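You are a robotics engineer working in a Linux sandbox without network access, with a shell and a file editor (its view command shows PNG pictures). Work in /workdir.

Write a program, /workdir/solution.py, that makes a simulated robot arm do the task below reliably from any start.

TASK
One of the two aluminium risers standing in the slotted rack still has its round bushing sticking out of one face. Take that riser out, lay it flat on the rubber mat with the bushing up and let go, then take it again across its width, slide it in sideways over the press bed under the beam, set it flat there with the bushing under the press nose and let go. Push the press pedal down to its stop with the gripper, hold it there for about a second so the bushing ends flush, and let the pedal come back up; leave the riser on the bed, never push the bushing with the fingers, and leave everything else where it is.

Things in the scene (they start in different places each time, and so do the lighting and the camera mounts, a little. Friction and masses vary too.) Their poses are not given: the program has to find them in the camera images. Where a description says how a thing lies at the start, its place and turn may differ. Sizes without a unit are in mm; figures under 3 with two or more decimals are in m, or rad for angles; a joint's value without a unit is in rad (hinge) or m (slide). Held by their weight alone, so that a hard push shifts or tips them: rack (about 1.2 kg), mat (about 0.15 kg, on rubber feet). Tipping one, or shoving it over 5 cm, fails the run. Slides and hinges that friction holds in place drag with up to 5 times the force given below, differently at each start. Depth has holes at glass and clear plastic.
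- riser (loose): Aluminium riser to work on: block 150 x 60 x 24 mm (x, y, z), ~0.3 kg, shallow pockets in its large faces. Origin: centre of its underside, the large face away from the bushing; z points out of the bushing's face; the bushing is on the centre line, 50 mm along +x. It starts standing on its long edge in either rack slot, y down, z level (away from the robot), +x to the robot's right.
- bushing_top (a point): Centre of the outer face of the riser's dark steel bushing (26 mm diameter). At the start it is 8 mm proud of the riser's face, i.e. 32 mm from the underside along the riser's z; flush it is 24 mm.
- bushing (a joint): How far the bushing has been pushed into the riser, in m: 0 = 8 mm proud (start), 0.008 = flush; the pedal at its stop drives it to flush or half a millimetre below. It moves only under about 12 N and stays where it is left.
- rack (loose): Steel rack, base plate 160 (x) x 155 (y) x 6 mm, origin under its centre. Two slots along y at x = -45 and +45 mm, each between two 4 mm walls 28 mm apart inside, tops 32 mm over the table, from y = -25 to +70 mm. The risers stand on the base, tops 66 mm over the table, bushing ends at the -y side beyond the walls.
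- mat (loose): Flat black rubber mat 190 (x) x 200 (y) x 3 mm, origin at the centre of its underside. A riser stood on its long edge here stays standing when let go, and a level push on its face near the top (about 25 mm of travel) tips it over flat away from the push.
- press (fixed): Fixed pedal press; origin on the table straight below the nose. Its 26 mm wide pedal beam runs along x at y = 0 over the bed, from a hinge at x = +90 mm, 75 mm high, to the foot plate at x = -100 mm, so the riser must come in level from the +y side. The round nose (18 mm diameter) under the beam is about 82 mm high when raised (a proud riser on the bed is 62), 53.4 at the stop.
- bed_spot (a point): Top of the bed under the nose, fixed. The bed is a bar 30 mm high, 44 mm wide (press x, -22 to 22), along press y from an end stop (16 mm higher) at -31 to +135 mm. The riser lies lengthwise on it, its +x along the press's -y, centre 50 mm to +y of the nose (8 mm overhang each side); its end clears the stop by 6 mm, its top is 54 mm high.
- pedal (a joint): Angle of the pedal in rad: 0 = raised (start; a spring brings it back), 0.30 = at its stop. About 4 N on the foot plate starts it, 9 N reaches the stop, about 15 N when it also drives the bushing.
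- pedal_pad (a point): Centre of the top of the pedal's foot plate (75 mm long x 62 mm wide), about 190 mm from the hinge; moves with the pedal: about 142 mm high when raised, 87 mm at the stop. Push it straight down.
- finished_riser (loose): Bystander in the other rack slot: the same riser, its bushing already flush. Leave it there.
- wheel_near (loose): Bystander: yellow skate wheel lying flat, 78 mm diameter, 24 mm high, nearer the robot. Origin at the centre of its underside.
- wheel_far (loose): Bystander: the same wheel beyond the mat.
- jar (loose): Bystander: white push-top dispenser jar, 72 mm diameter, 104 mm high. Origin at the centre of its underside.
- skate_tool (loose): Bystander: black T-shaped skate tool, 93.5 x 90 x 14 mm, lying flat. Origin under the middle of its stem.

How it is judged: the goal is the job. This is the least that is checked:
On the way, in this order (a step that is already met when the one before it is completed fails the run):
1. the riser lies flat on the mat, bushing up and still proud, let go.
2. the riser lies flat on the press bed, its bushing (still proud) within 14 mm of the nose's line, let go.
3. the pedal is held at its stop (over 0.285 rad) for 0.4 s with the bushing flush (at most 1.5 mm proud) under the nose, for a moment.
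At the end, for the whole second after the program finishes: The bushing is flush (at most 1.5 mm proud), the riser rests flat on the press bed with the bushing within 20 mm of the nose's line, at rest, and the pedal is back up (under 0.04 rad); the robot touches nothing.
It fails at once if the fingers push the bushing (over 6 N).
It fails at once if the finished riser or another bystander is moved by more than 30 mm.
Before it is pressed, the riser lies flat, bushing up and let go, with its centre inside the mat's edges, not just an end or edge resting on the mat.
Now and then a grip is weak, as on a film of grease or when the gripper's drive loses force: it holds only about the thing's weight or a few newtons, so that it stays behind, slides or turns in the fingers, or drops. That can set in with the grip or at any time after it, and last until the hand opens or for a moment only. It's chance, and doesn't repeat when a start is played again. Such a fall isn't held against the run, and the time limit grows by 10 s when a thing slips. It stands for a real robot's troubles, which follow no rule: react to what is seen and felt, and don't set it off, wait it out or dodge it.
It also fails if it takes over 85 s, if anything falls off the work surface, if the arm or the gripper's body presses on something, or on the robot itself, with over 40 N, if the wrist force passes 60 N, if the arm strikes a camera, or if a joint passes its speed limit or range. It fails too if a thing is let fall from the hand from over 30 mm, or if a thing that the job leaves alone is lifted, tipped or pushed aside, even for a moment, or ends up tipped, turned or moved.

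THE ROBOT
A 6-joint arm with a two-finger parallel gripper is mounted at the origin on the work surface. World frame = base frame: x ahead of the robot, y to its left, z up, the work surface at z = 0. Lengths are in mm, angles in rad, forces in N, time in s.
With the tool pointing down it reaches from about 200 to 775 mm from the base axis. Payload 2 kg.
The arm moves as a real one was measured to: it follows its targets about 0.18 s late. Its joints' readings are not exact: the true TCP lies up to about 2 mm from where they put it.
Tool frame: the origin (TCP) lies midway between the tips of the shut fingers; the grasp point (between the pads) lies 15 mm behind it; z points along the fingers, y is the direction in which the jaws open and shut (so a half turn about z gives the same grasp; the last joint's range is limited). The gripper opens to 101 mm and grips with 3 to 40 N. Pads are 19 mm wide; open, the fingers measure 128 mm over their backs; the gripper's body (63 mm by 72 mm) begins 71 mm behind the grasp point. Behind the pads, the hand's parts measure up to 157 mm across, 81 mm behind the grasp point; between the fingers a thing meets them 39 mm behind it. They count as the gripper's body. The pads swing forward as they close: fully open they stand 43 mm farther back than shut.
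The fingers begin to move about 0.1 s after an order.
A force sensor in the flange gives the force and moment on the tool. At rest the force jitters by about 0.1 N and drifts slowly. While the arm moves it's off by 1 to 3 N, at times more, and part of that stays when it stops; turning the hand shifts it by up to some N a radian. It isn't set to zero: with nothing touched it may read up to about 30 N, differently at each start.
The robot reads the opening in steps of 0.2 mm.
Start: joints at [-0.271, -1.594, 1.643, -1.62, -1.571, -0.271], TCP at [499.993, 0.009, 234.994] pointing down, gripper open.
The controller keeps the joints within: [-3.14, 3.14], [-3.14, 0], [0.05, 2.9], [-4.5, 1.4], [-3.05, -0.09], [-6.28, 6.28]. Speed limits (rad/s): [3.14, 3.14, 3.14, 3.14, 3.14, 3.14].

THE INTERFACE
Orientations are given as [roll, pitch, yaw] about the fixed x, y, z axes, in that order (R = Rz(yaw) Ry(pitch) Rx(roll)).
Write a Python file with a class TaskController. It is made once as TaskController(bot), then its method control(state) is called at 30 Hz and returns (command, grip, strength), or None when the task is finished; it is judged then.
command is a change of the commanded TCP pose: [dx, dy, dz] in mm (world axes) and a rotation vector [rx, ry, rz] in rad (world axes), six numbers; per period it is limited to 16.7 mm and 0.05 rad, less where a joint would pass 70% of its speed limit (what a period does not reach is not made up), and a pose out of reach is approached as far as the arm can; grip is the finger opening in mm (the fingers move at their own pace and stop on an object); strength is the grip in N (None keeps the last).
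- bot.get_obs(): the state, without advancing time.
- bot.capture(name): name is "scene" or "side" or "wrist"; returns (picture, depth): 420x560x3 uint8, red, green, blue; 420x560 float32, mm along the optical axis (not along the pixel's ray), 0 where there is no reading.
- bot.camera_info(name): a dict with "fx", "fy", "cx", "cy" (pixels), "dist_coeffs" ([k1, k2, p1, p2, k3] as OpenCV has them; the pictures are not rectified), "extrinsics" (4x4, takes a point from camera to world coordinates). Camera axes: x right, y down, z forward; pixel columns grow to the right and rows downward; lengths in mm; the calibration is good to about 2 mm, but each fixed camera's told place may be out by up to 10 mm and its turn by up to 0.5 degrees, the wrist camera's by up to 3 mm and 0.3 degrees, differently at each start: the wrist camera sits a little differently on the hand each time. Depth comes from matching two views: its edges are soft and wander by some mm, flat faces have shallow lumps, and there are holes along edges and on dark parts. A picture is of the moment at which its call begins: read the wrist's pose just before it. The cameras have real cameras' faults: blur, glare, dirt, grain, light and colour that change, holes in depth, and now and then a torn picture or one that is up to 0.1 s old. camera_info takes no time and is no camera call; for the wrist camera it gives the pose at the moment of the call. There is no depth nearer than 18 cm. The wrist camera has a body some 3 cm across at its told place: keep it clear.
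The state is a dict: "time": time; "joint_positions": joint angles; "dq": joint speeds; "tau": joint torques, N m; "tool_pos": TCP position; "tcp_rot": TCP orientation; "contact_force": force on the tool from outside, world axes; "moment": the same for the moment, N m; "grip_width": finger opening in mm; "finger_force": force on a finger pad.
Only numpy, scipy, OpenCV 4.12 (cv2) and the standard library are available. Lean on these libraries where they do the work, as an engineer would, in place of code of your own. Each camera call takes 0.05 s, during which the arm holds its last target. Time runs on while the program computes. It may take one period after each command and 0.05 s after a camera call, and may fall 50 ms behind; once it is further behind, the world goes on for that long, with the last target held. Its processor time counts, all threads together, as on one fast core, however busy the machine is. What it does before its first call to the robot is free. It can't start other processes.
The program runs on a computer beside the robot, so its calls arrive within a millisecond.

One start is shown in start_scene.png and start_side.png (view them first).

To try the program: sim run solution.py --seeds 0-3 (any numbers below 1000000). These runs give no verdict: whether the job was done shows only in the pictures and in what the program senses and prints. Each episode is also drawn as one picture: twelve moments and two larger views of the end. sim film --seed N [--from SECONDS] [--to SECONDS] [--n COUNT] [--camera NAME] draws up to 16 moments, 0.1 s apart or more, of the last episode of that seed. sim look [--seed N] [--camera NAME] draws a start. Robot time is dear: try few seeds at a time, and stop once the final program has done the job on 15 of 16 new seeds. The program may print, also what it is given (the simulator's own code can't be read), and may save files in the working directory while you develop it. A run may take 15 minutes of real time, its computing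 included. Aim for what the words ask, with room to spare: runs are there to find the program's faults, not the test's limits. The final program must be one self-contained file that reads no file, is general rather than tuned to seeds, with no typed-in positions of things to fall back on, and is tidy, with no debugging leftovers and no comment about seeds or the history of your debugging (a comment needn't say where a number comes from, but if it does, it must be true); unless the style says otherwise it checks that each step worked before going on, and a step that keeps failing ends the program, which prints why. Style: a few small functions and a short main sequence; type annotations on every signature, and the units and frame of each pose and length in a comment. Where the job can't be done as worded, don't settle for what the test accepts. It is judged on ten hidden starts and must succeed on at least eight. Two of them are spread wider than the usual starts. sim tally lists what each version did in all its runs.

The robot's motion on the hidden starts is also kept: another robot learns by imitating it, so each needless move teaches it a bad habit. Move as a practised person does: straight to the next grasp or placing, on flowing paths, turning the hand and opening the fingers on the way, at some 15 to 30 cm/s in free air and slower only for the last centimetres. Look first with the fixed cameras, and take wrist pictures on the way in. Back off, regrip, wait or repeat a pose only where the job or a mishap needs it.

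View /workdir/start_scene.png

View /workdir/start_side.png

```bash
cd /workdir; ls -la; sim --help; sim run --help; sim look --help; sim film --help; nproc; python3 -c "import numpy, scipy, cv2; print(numpy.__version__, scipy.__version__, cv2.__version__)"; python3 -c "import matplotlib"
```

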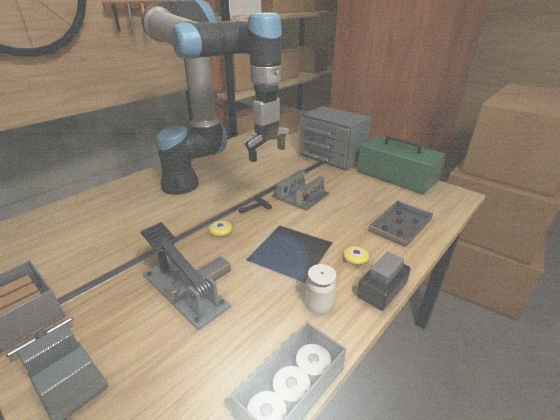

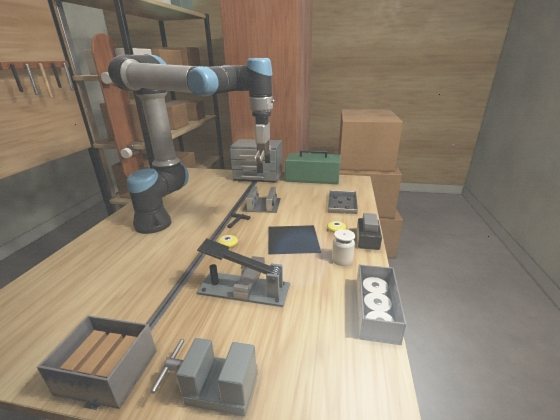

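```text
total 712
drwxr-xr-x  3 agent agent   4096 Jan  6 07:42 .
drwxr-xr-x 23 root  root    4096 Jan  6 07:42 ..
drwxr-xr-x  2 agent agent   4096 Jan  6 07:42 pics
-rw-r--r--  1 agent agent 412043 Jan  1  1970 start_scene.png
-rw-r--r--  1 agent agent 300619 Jan  1  1970 start_side.png
usage: sim [-h] {run,look,film,tally} ...

positional arguments:
  {run,look,film,tally}

options:
  -h, --help            show this help message and exit
usage: sim run [-h] [--seeds SEEDS] [--film] program

positional arguments:
  program

options:
  -h, --help     show this help message and exit
  --seeds SEEDS
  --film
usage: sim look [-h] [--seed SEED] [--camera CAMERA]

options:
  -h, --help       show this help message and exit
  --seed SEED
  --camera CAMERA
usage: sim film [-h] [--seed SEED] [--from START] [--to STOP] [--n N]
                [--camera CAMERA]

options:
  -h, --help       show this help message and exit
  --seed SEED
  --from START
  --to STOP
  --n N
  --camera CAMERA
4
2.3.5 1.16.1 4.12.0
Traceback (most recent call last):
  File "<string>", line 1, in <module>
    import matplotlib
ModuleNotFoundError: No module named 'matplotlib'
```

```bash
cd /workdir; mkdir -p dev data; cat > dev/grab.py <<'E'
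import numpy as np, pickle, os, time
class TaskController:
    def __init__(s, bot):
        s.bot=bot
    def control(s, st):
        d={'st':st}
        for n in ('scene','side','wrist'):
            d[n]=[(s.bot.camera_info(n),)+tuple(s.bot.capture(n)) for _ in range(2)]
        k=len([f for f in os.listdir('/workdir/data') if f.startswith('g')])
        pickle.dump(d,open('/workdir/data/g%d_%d.pkl'%(k,os.getpid()),'wb'))
        print(st)
        for n in ('scene','side','wrist'): print(n,d[n][0][0])
        return None
E
time sim run dev/grab.py --seeds 0-1; ls data pics; sim tally
```

```text
seed 0: ran (1.6 s)
  peaks (forces smoothed over 0.04 s; joint_speed as a share of its limit): {'wrist_N': 0.03, 'joint_speed': 0.0}
  printed:
    {'time': 0.0, 'joint_positions': array([-0.271308, -1.5939  ,  1.6434  , -1.6203  , -1.5708  , -0.271308]), 'dq': array([ 0.00178394, -0.00108932, -0.00345149, -0.00157189, -0.00342157,
           -0.00045485]), 'tau': array([ 3.41775680e-03, -2.14195030e+01, -2.25218292e+01, -2.41015131e+00,
           -1.49895731e-03,  1.73753631e-03]), 'tool_pos': array([4.99993342e+02, 4.82542815e-03, 2.34993867e+02]), 'tcp_rot': array([ 3.14158813e+00, -2.55445470e-06, -9.69890834e-13]), 'contact_force': array([  5.96622259,  10.99967229, -18.39463418]), 'moment': array([ 0.20590399, -0.15190069, -0.0230579 ]), 'finger_force': 0.0, 'grip_width': 100.80000000000001}
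    scene {'fx': 344.40875, 'fy': 343.95374999999996, 'cx': 277.53999999999996, 'cy': 210.83, 'dist_coeffs': array([-0.04968,  0.05976, -0.0006 ,  0.00123, -0.02101]), 'extrinsics': array([[ 7.27960794e-01,  3.86253095e-01, -5.66464146e-01,
             1.11968609e+03],
           [ 6.85613666e-01, -4.06919444e-01,  6.03614503e-01,
            -6.46476686e+02],
           [ 2.64269449e-03, -8.27783253e-01, -5.61041801e-01,
             6.80851272e+02],
           [ 0.00000000e+00,  0.00000000e+00,  0.00000000e+00,
             1.00000000e+00]])}
    side {'fx': 305.5616666666667, 'fy': 305.5616666666667, 'cx': 277.63916666666665, 'cy': 214.47, 'dist_coeffs': array([0., 0., 0., 0., 0.]), 'extrinsics': array([[ 9.77975949e-01,  9.66890829e-02, -1.84970985e-01,
             7.63213056e+02],
           [ 2.08596766e-01, -4.22634161e-01,  8.81968114e-01,
            -1.04495216e+03],
           [ 7.10163095e-03, -9.01127953e-01, -4.33495075e-01,
             6.01440224e+02],
           [ 0.00000000e+00,  0.00000000e+00,  0.00000000e+00,
             1.00000000e+00]])}
    wrist {'fx': 203.71729818780892, 'fy': 203.46128500823727, 'cx': 275.89505766062604, 'cy': 213.07034596375618, 'dist_coeffs': array([0., 0., 0., 0., 0.]), 'extrinsics': array([[ 3.39724390e-05, -9.29782473e-01, -3.68109429e-01,
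             5.82241077e+02],
           [-9.99999891e-01, -2.03227801e-04,  4.21030270e-04,
            -1.58299969e+01],
           [-4.66276636e-04,  3.68109374e-01, -9.29782378e-01,
             4.08485061e+02],
           [ 0.00000000e+00,  0.00000000e+00,  0.00000000e+00,
             1.00000000e+00]])}
seed 1: ran (1.6 s)
  peaks (forces smoothed over 0.04 s; joint_speed as a share of its limit): {'wrist_N': 0.03, 'joint_speed': 0.0}
  printed:
    {'time': 0.0, 'joint_positions': array([-0.271296, -1.5939  ,  1.6434  , -1.6203  , -1.5708  , -0.271296]), 'dq': array([-0.00076906,  0.00071037, -0.00290698, -0.00018902,  0.00368266,
            0.00276646]), 'tau': array([ 4.35752954e-03, -2.14251858e+01, -2.25196843e+01, -2.40950773e+00,
            3.28991539e-03,  4.03972248e-03]), 'tool_pos': array([4.99993342e+02, 1.08253483e-02, 2.34993867e+02]), 'tcp_rot': array([ 3.14158813e+00, -2.55450898e-06, -9.69890834e-13]), 'contact_force': array([  1.50890034, -10.81956375,  -4.75229674]), 'moment': array([-0.02201881,  0.07452148, -0.16186434]), 'finger_force': 0.0, 'grip_width': 100.80000000000001}
    scene {'fx': 344.40875, 'fy': 343.95374999999996, 'cx': 277.53999999999996, 'cy': 210.83, 'dist_coeffs': array([-0.04968,  0.05976, -0.0006 ,  0.00123, -0.02101]), 'extrinsics': array([[ 7.38181176e-01,  3.63419155e-01, -5.68344147e-01,
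             1.12420997e+03],
           [ 6.74531237e-01, -3.85381349e-01,  6.29673587e-01,
            -6.66722062e+02],
           [ 9.80620852e-03, -8.48179069e-01, -5.29618830e-01,
             6.38645858e+02],
           [ 0.00000000e+00,  0.00000000e+00,  0.00000000e+00,
             1.00000000e+00]])}
    side {'fx': 305.5616666666667, 'fy': 305.5616666666667, 'cx': 277.63916666666665, 'cy': 214.47, 'dist_coeffs': array([0., 0., 0., 0., 0.]), 'extrinsics': array([[ 9.81098374e-01,  6.27021916e-02, -1.83069428e-01,
             7.62891345e+02],
           [ 1.91667313e-01, -4.45108843e-01,  8.74723819e-01,
            -1.03103905e+03],
           [-2.66387206e-02, -8.93278542e-01, -4.48713523e-01,
             6.16339273e+02],
           [ 0.00000000e+00,  0.00000000e+00,  0.00000000e+00,
             1.00000000e+00]])}
    wrist {'fx': 203.71729818780892, 'fy': 203.46128500823727, 'cx': 275.89505766062604, 'cy': 213.07034596375618, 'dist_coeffs': array([0., 0., 0., 0., 0.]), 'extrinsics': array([[ 3.39724390e-05, -9.29782473e-01, -3.68109429e-01,
             5.82240568e+02],
           [-9.99999891e-01, -2.03227801e-04,  4.21030270e-04,
            -1.58298078e+01],
           [-4.66276636e-04,  3.68109374e-01, -9.29782378e-01,
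             4.08480936e+02],
           [ 0.00000000e+00,  0.00000000e+00,  0.00000000e+00,
             1.00000000e+00]])}
2 run
data:
g0_866.pkl
g1_867.pkl

pics:
version 1, dev/grab.py: 2 runs, on seeds 0-1; peak wrist force 0 N, highest fall 0 mm, largest shift of a thing to be left alone 0 mm
The program as it stands hasn't run.

real	0m3.384s
user	0m0.015s
sys	0m0.008s
```

```bash
cd /workdir; sim run dev/grab.py --seeds 2-11 >/dev/null; ls data; cat > dev/lib.py <<'E'
import numpy as np, pickle, glob, cv2
def load(k): return pickle.load(open(glob.glob('/workdir/data/g%d_*.pkl'%k)[0],'rb'))
def save(n,im): cv2.imwrite('/workdir/pics/'+n, im[...,::-1] if im.ndim==3 else im)
def cloud(info,dep):
    K=np.array([[info['fx'],0,info['cx']],[0,info['fy'],info['cy']],[0,0,1]])
    v,u=np.mgrid[:420,:560]
    n=cv2.undistortPoints(np.stack([u,v],-1).reshape(-1,1,2).astype(np.float32),K,np.array(info['dist_coeffs'])).reshape(420,560,2)
    P=np.dstack([n*dep[...,None],dep]); T=np.array(info['extrinsics'])
    return P@T[:3,:3].T+T[:3,3]
def cm(z,lo,hi,valid=None):
    c=cv2.applyColorMap(np.clip((z-lo)/(hi-lo)*255,0,255).astype(np.uint8),cv2.COLORMAP_TURBO)[...,::-1].copy()
    if valid is not None: c[~valid]=0
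    return c
E
cat > dev/v1.py <<'E'
from lib import *
d=load(0)
rows=[]
for n in ('scene','side','wrist'):
    i,im,dep=d[n][0]; P=cloud(i,dep)
    rows.append(np.hstack([im,cm(P[...,2],-10,150,dep>0)]))
save('a.png',cv2.resize(np.vstack(rows),None,fx=1.4,fy=1.4))
save('b.png',np.vstack([np.hstack([load(r*3+c)['scene'][0][1] for c in range(3)]) for r in range(4)]))
E
python3 dev/v1.py
```

```text
g0_866.pkl
g10_3895.pkl
g11_3892.pkl
g1_867.pkl
g2_1496.pkl
g3_1492.pkl
g4_1493.pkl
g5_1494.pkl
g6_2692.pkl
g7_2699.pkl
g8_2695.pkl
g9_2698.pkl
```

View /workdir/pics/a.png

View /workdir/pics/b.png

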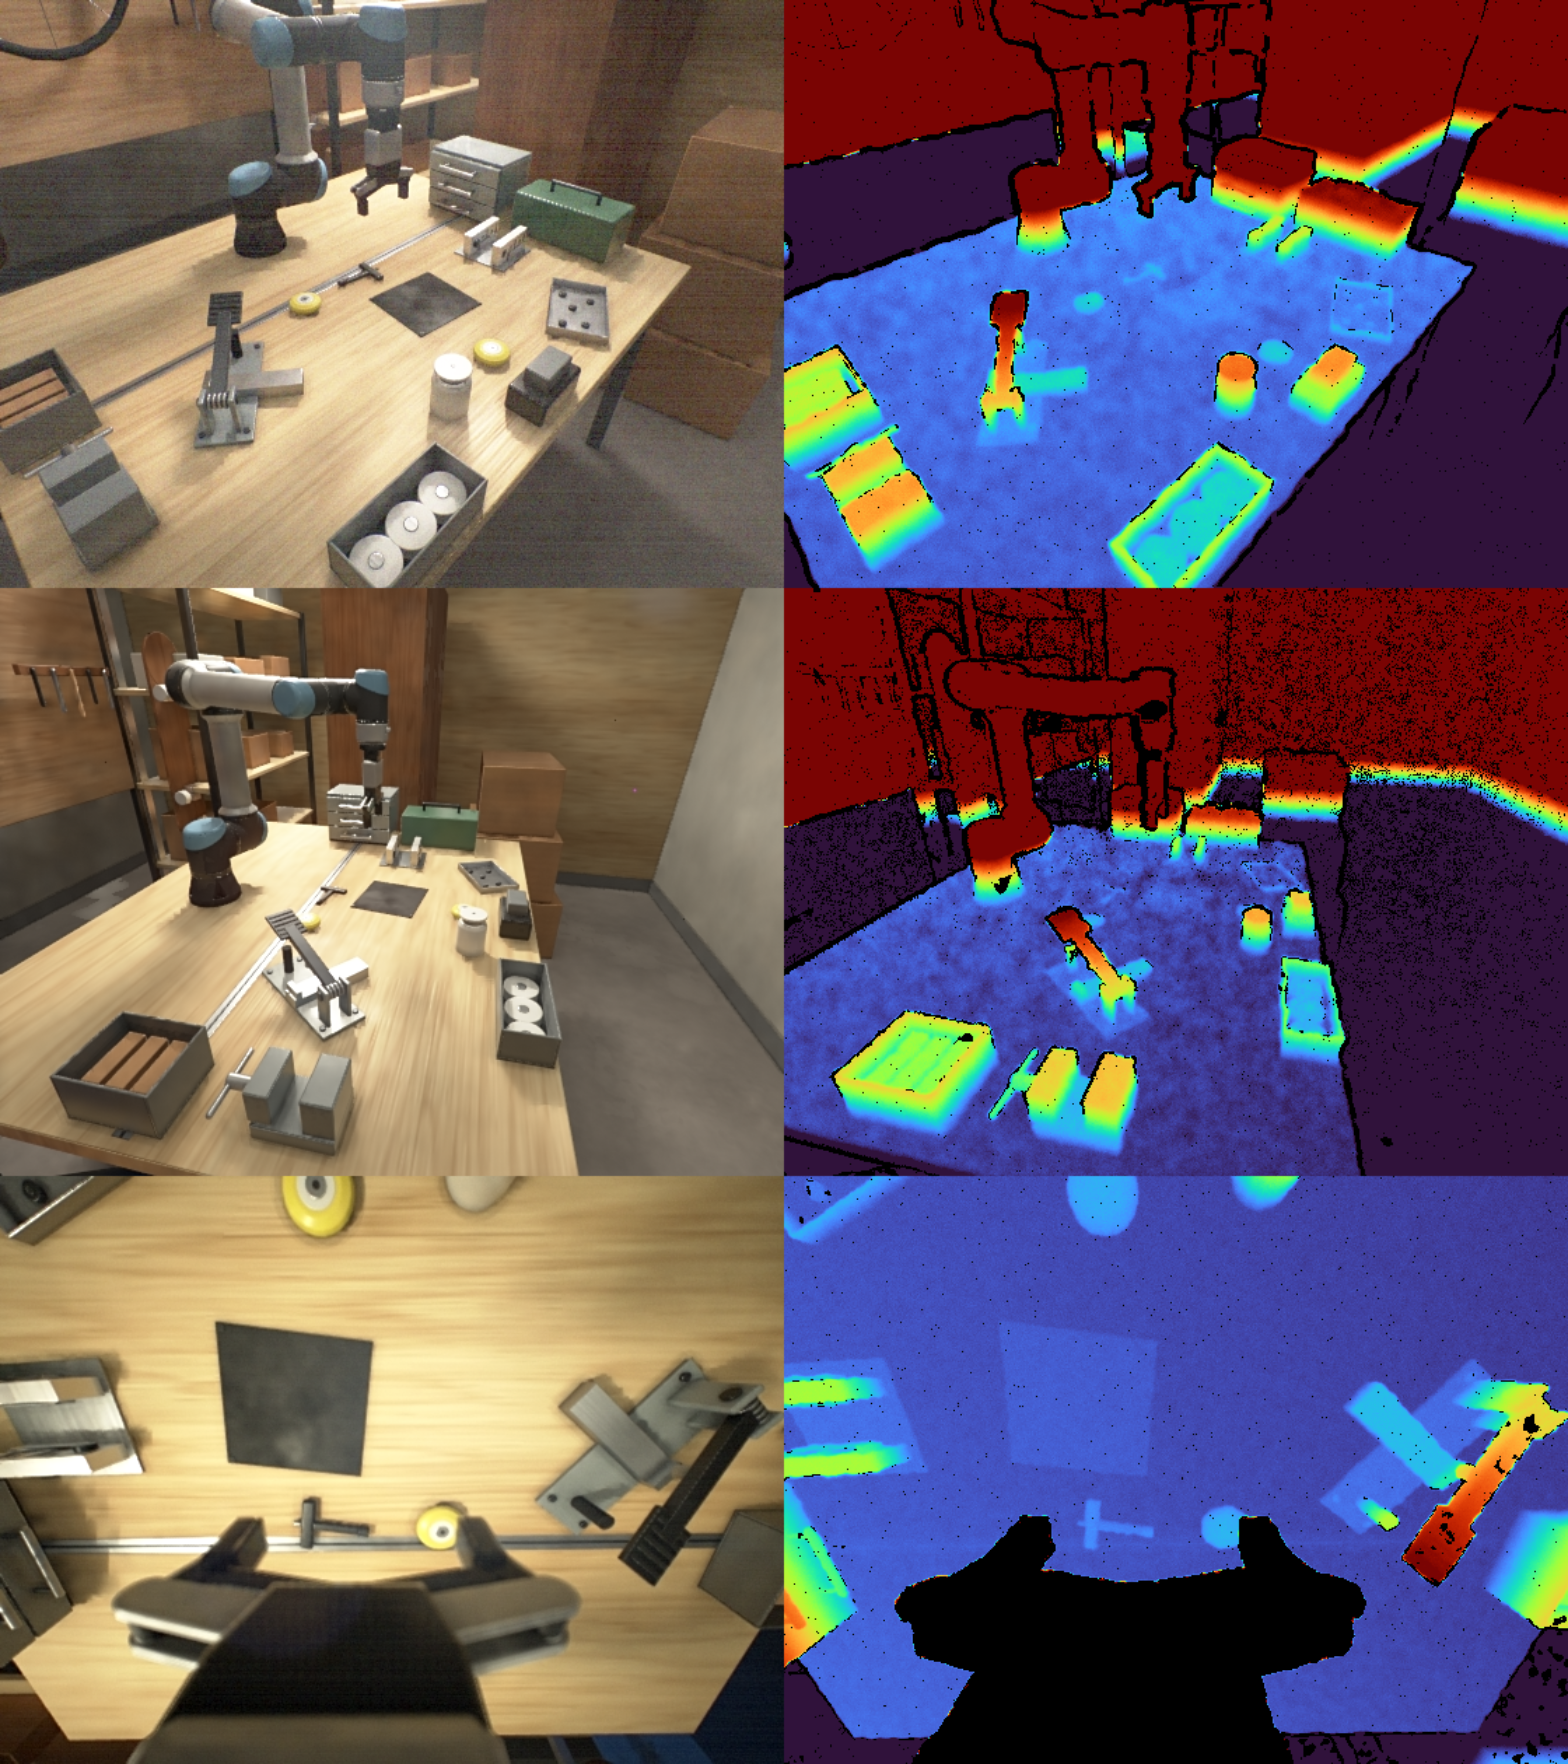

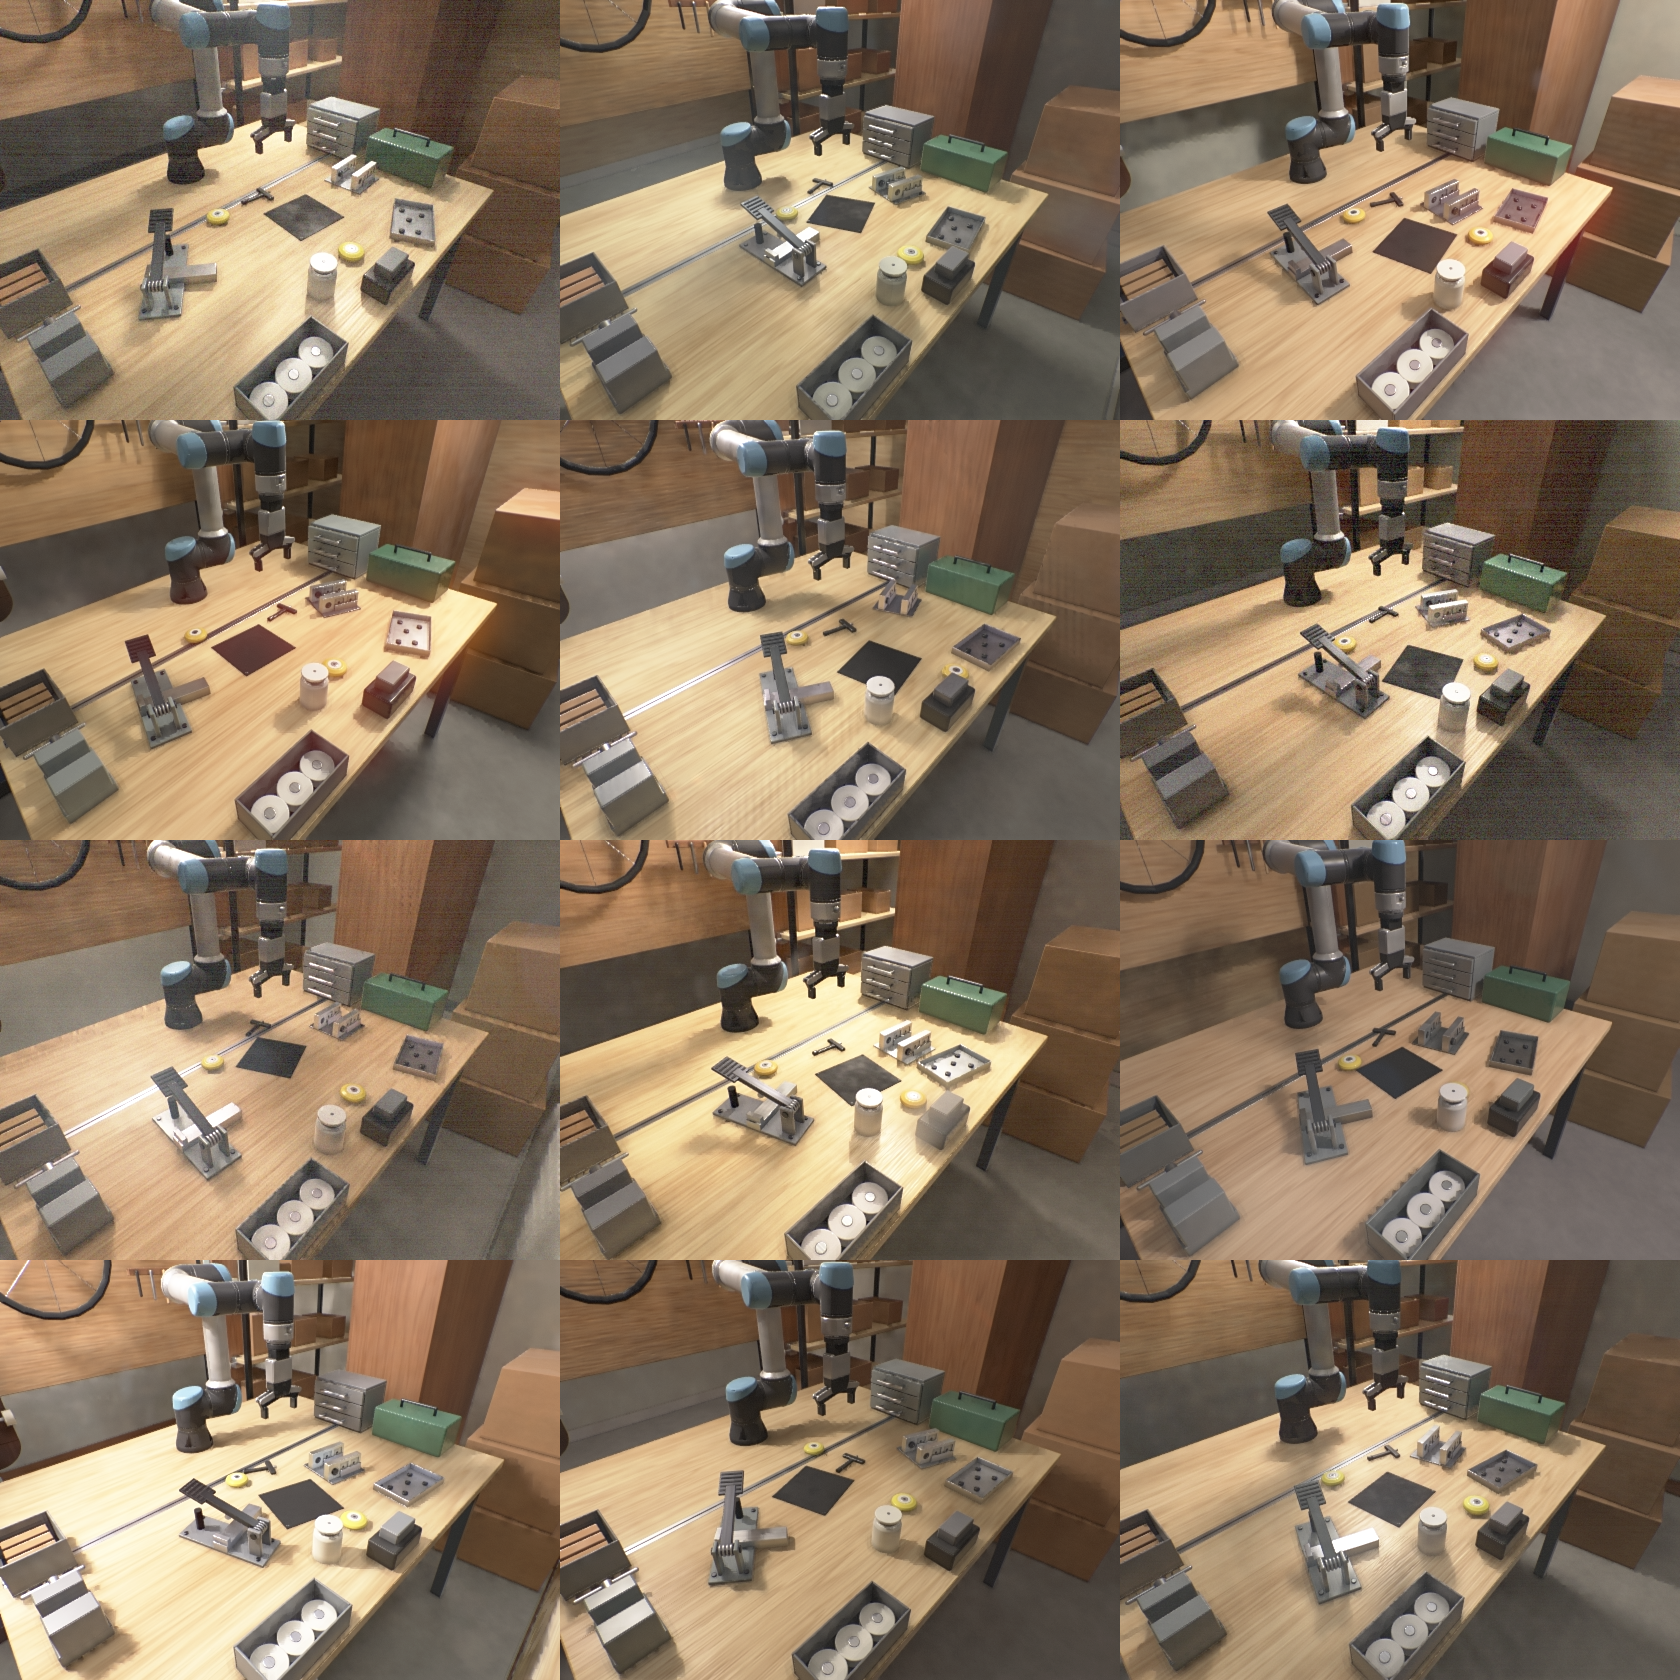

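```bash
cd /workdir; cat >> dev/lib.py <<'E'
def hmap(P,valid,res=3,x0=150,x1=950,y0=-650,y1=700,im=None):
    p=P[valid]; r=((x1-p[:,0])/res).astype(int); c=((y1-p[:,1])/res).astype(int)
    H=np.full((int((x1-x0)/res),int((y1-y0)/res)),-99.); ok=(r>=0)&(c>=0)&(r<H.shape[0])&(c<H.shape[1])&(p[:,2]<200)
    np.maximum.at(H,(r[ok],c[ok]),p[ok,2]); return H
E
cat > dev/v2.py <<'E'
from lib import *
rows=[]
for k in (0,1,4,7,9):
    d=load(k); row=[]
    for n in ('scene','side','wrist'):
        i,im,dep=d[n][0]; P=cloud(i,dep); H=hmap(P,dep>0)
        row.append(cm(H,-10,150,H>-99))
    rows.append(np.hstack(row))
save('a.png',cv2.resize(np.vstack(rows),None,fx=1.3,fy=1.3))
save('b.png',np.vstack([np.hstack([load(r*3+c)['wrist'][0][1] for c in range(3)]) for r in range(4)]))
E
python3 dev/v2.py
```

View /workdir/pics/a.png

View /workdir/pics/b.png

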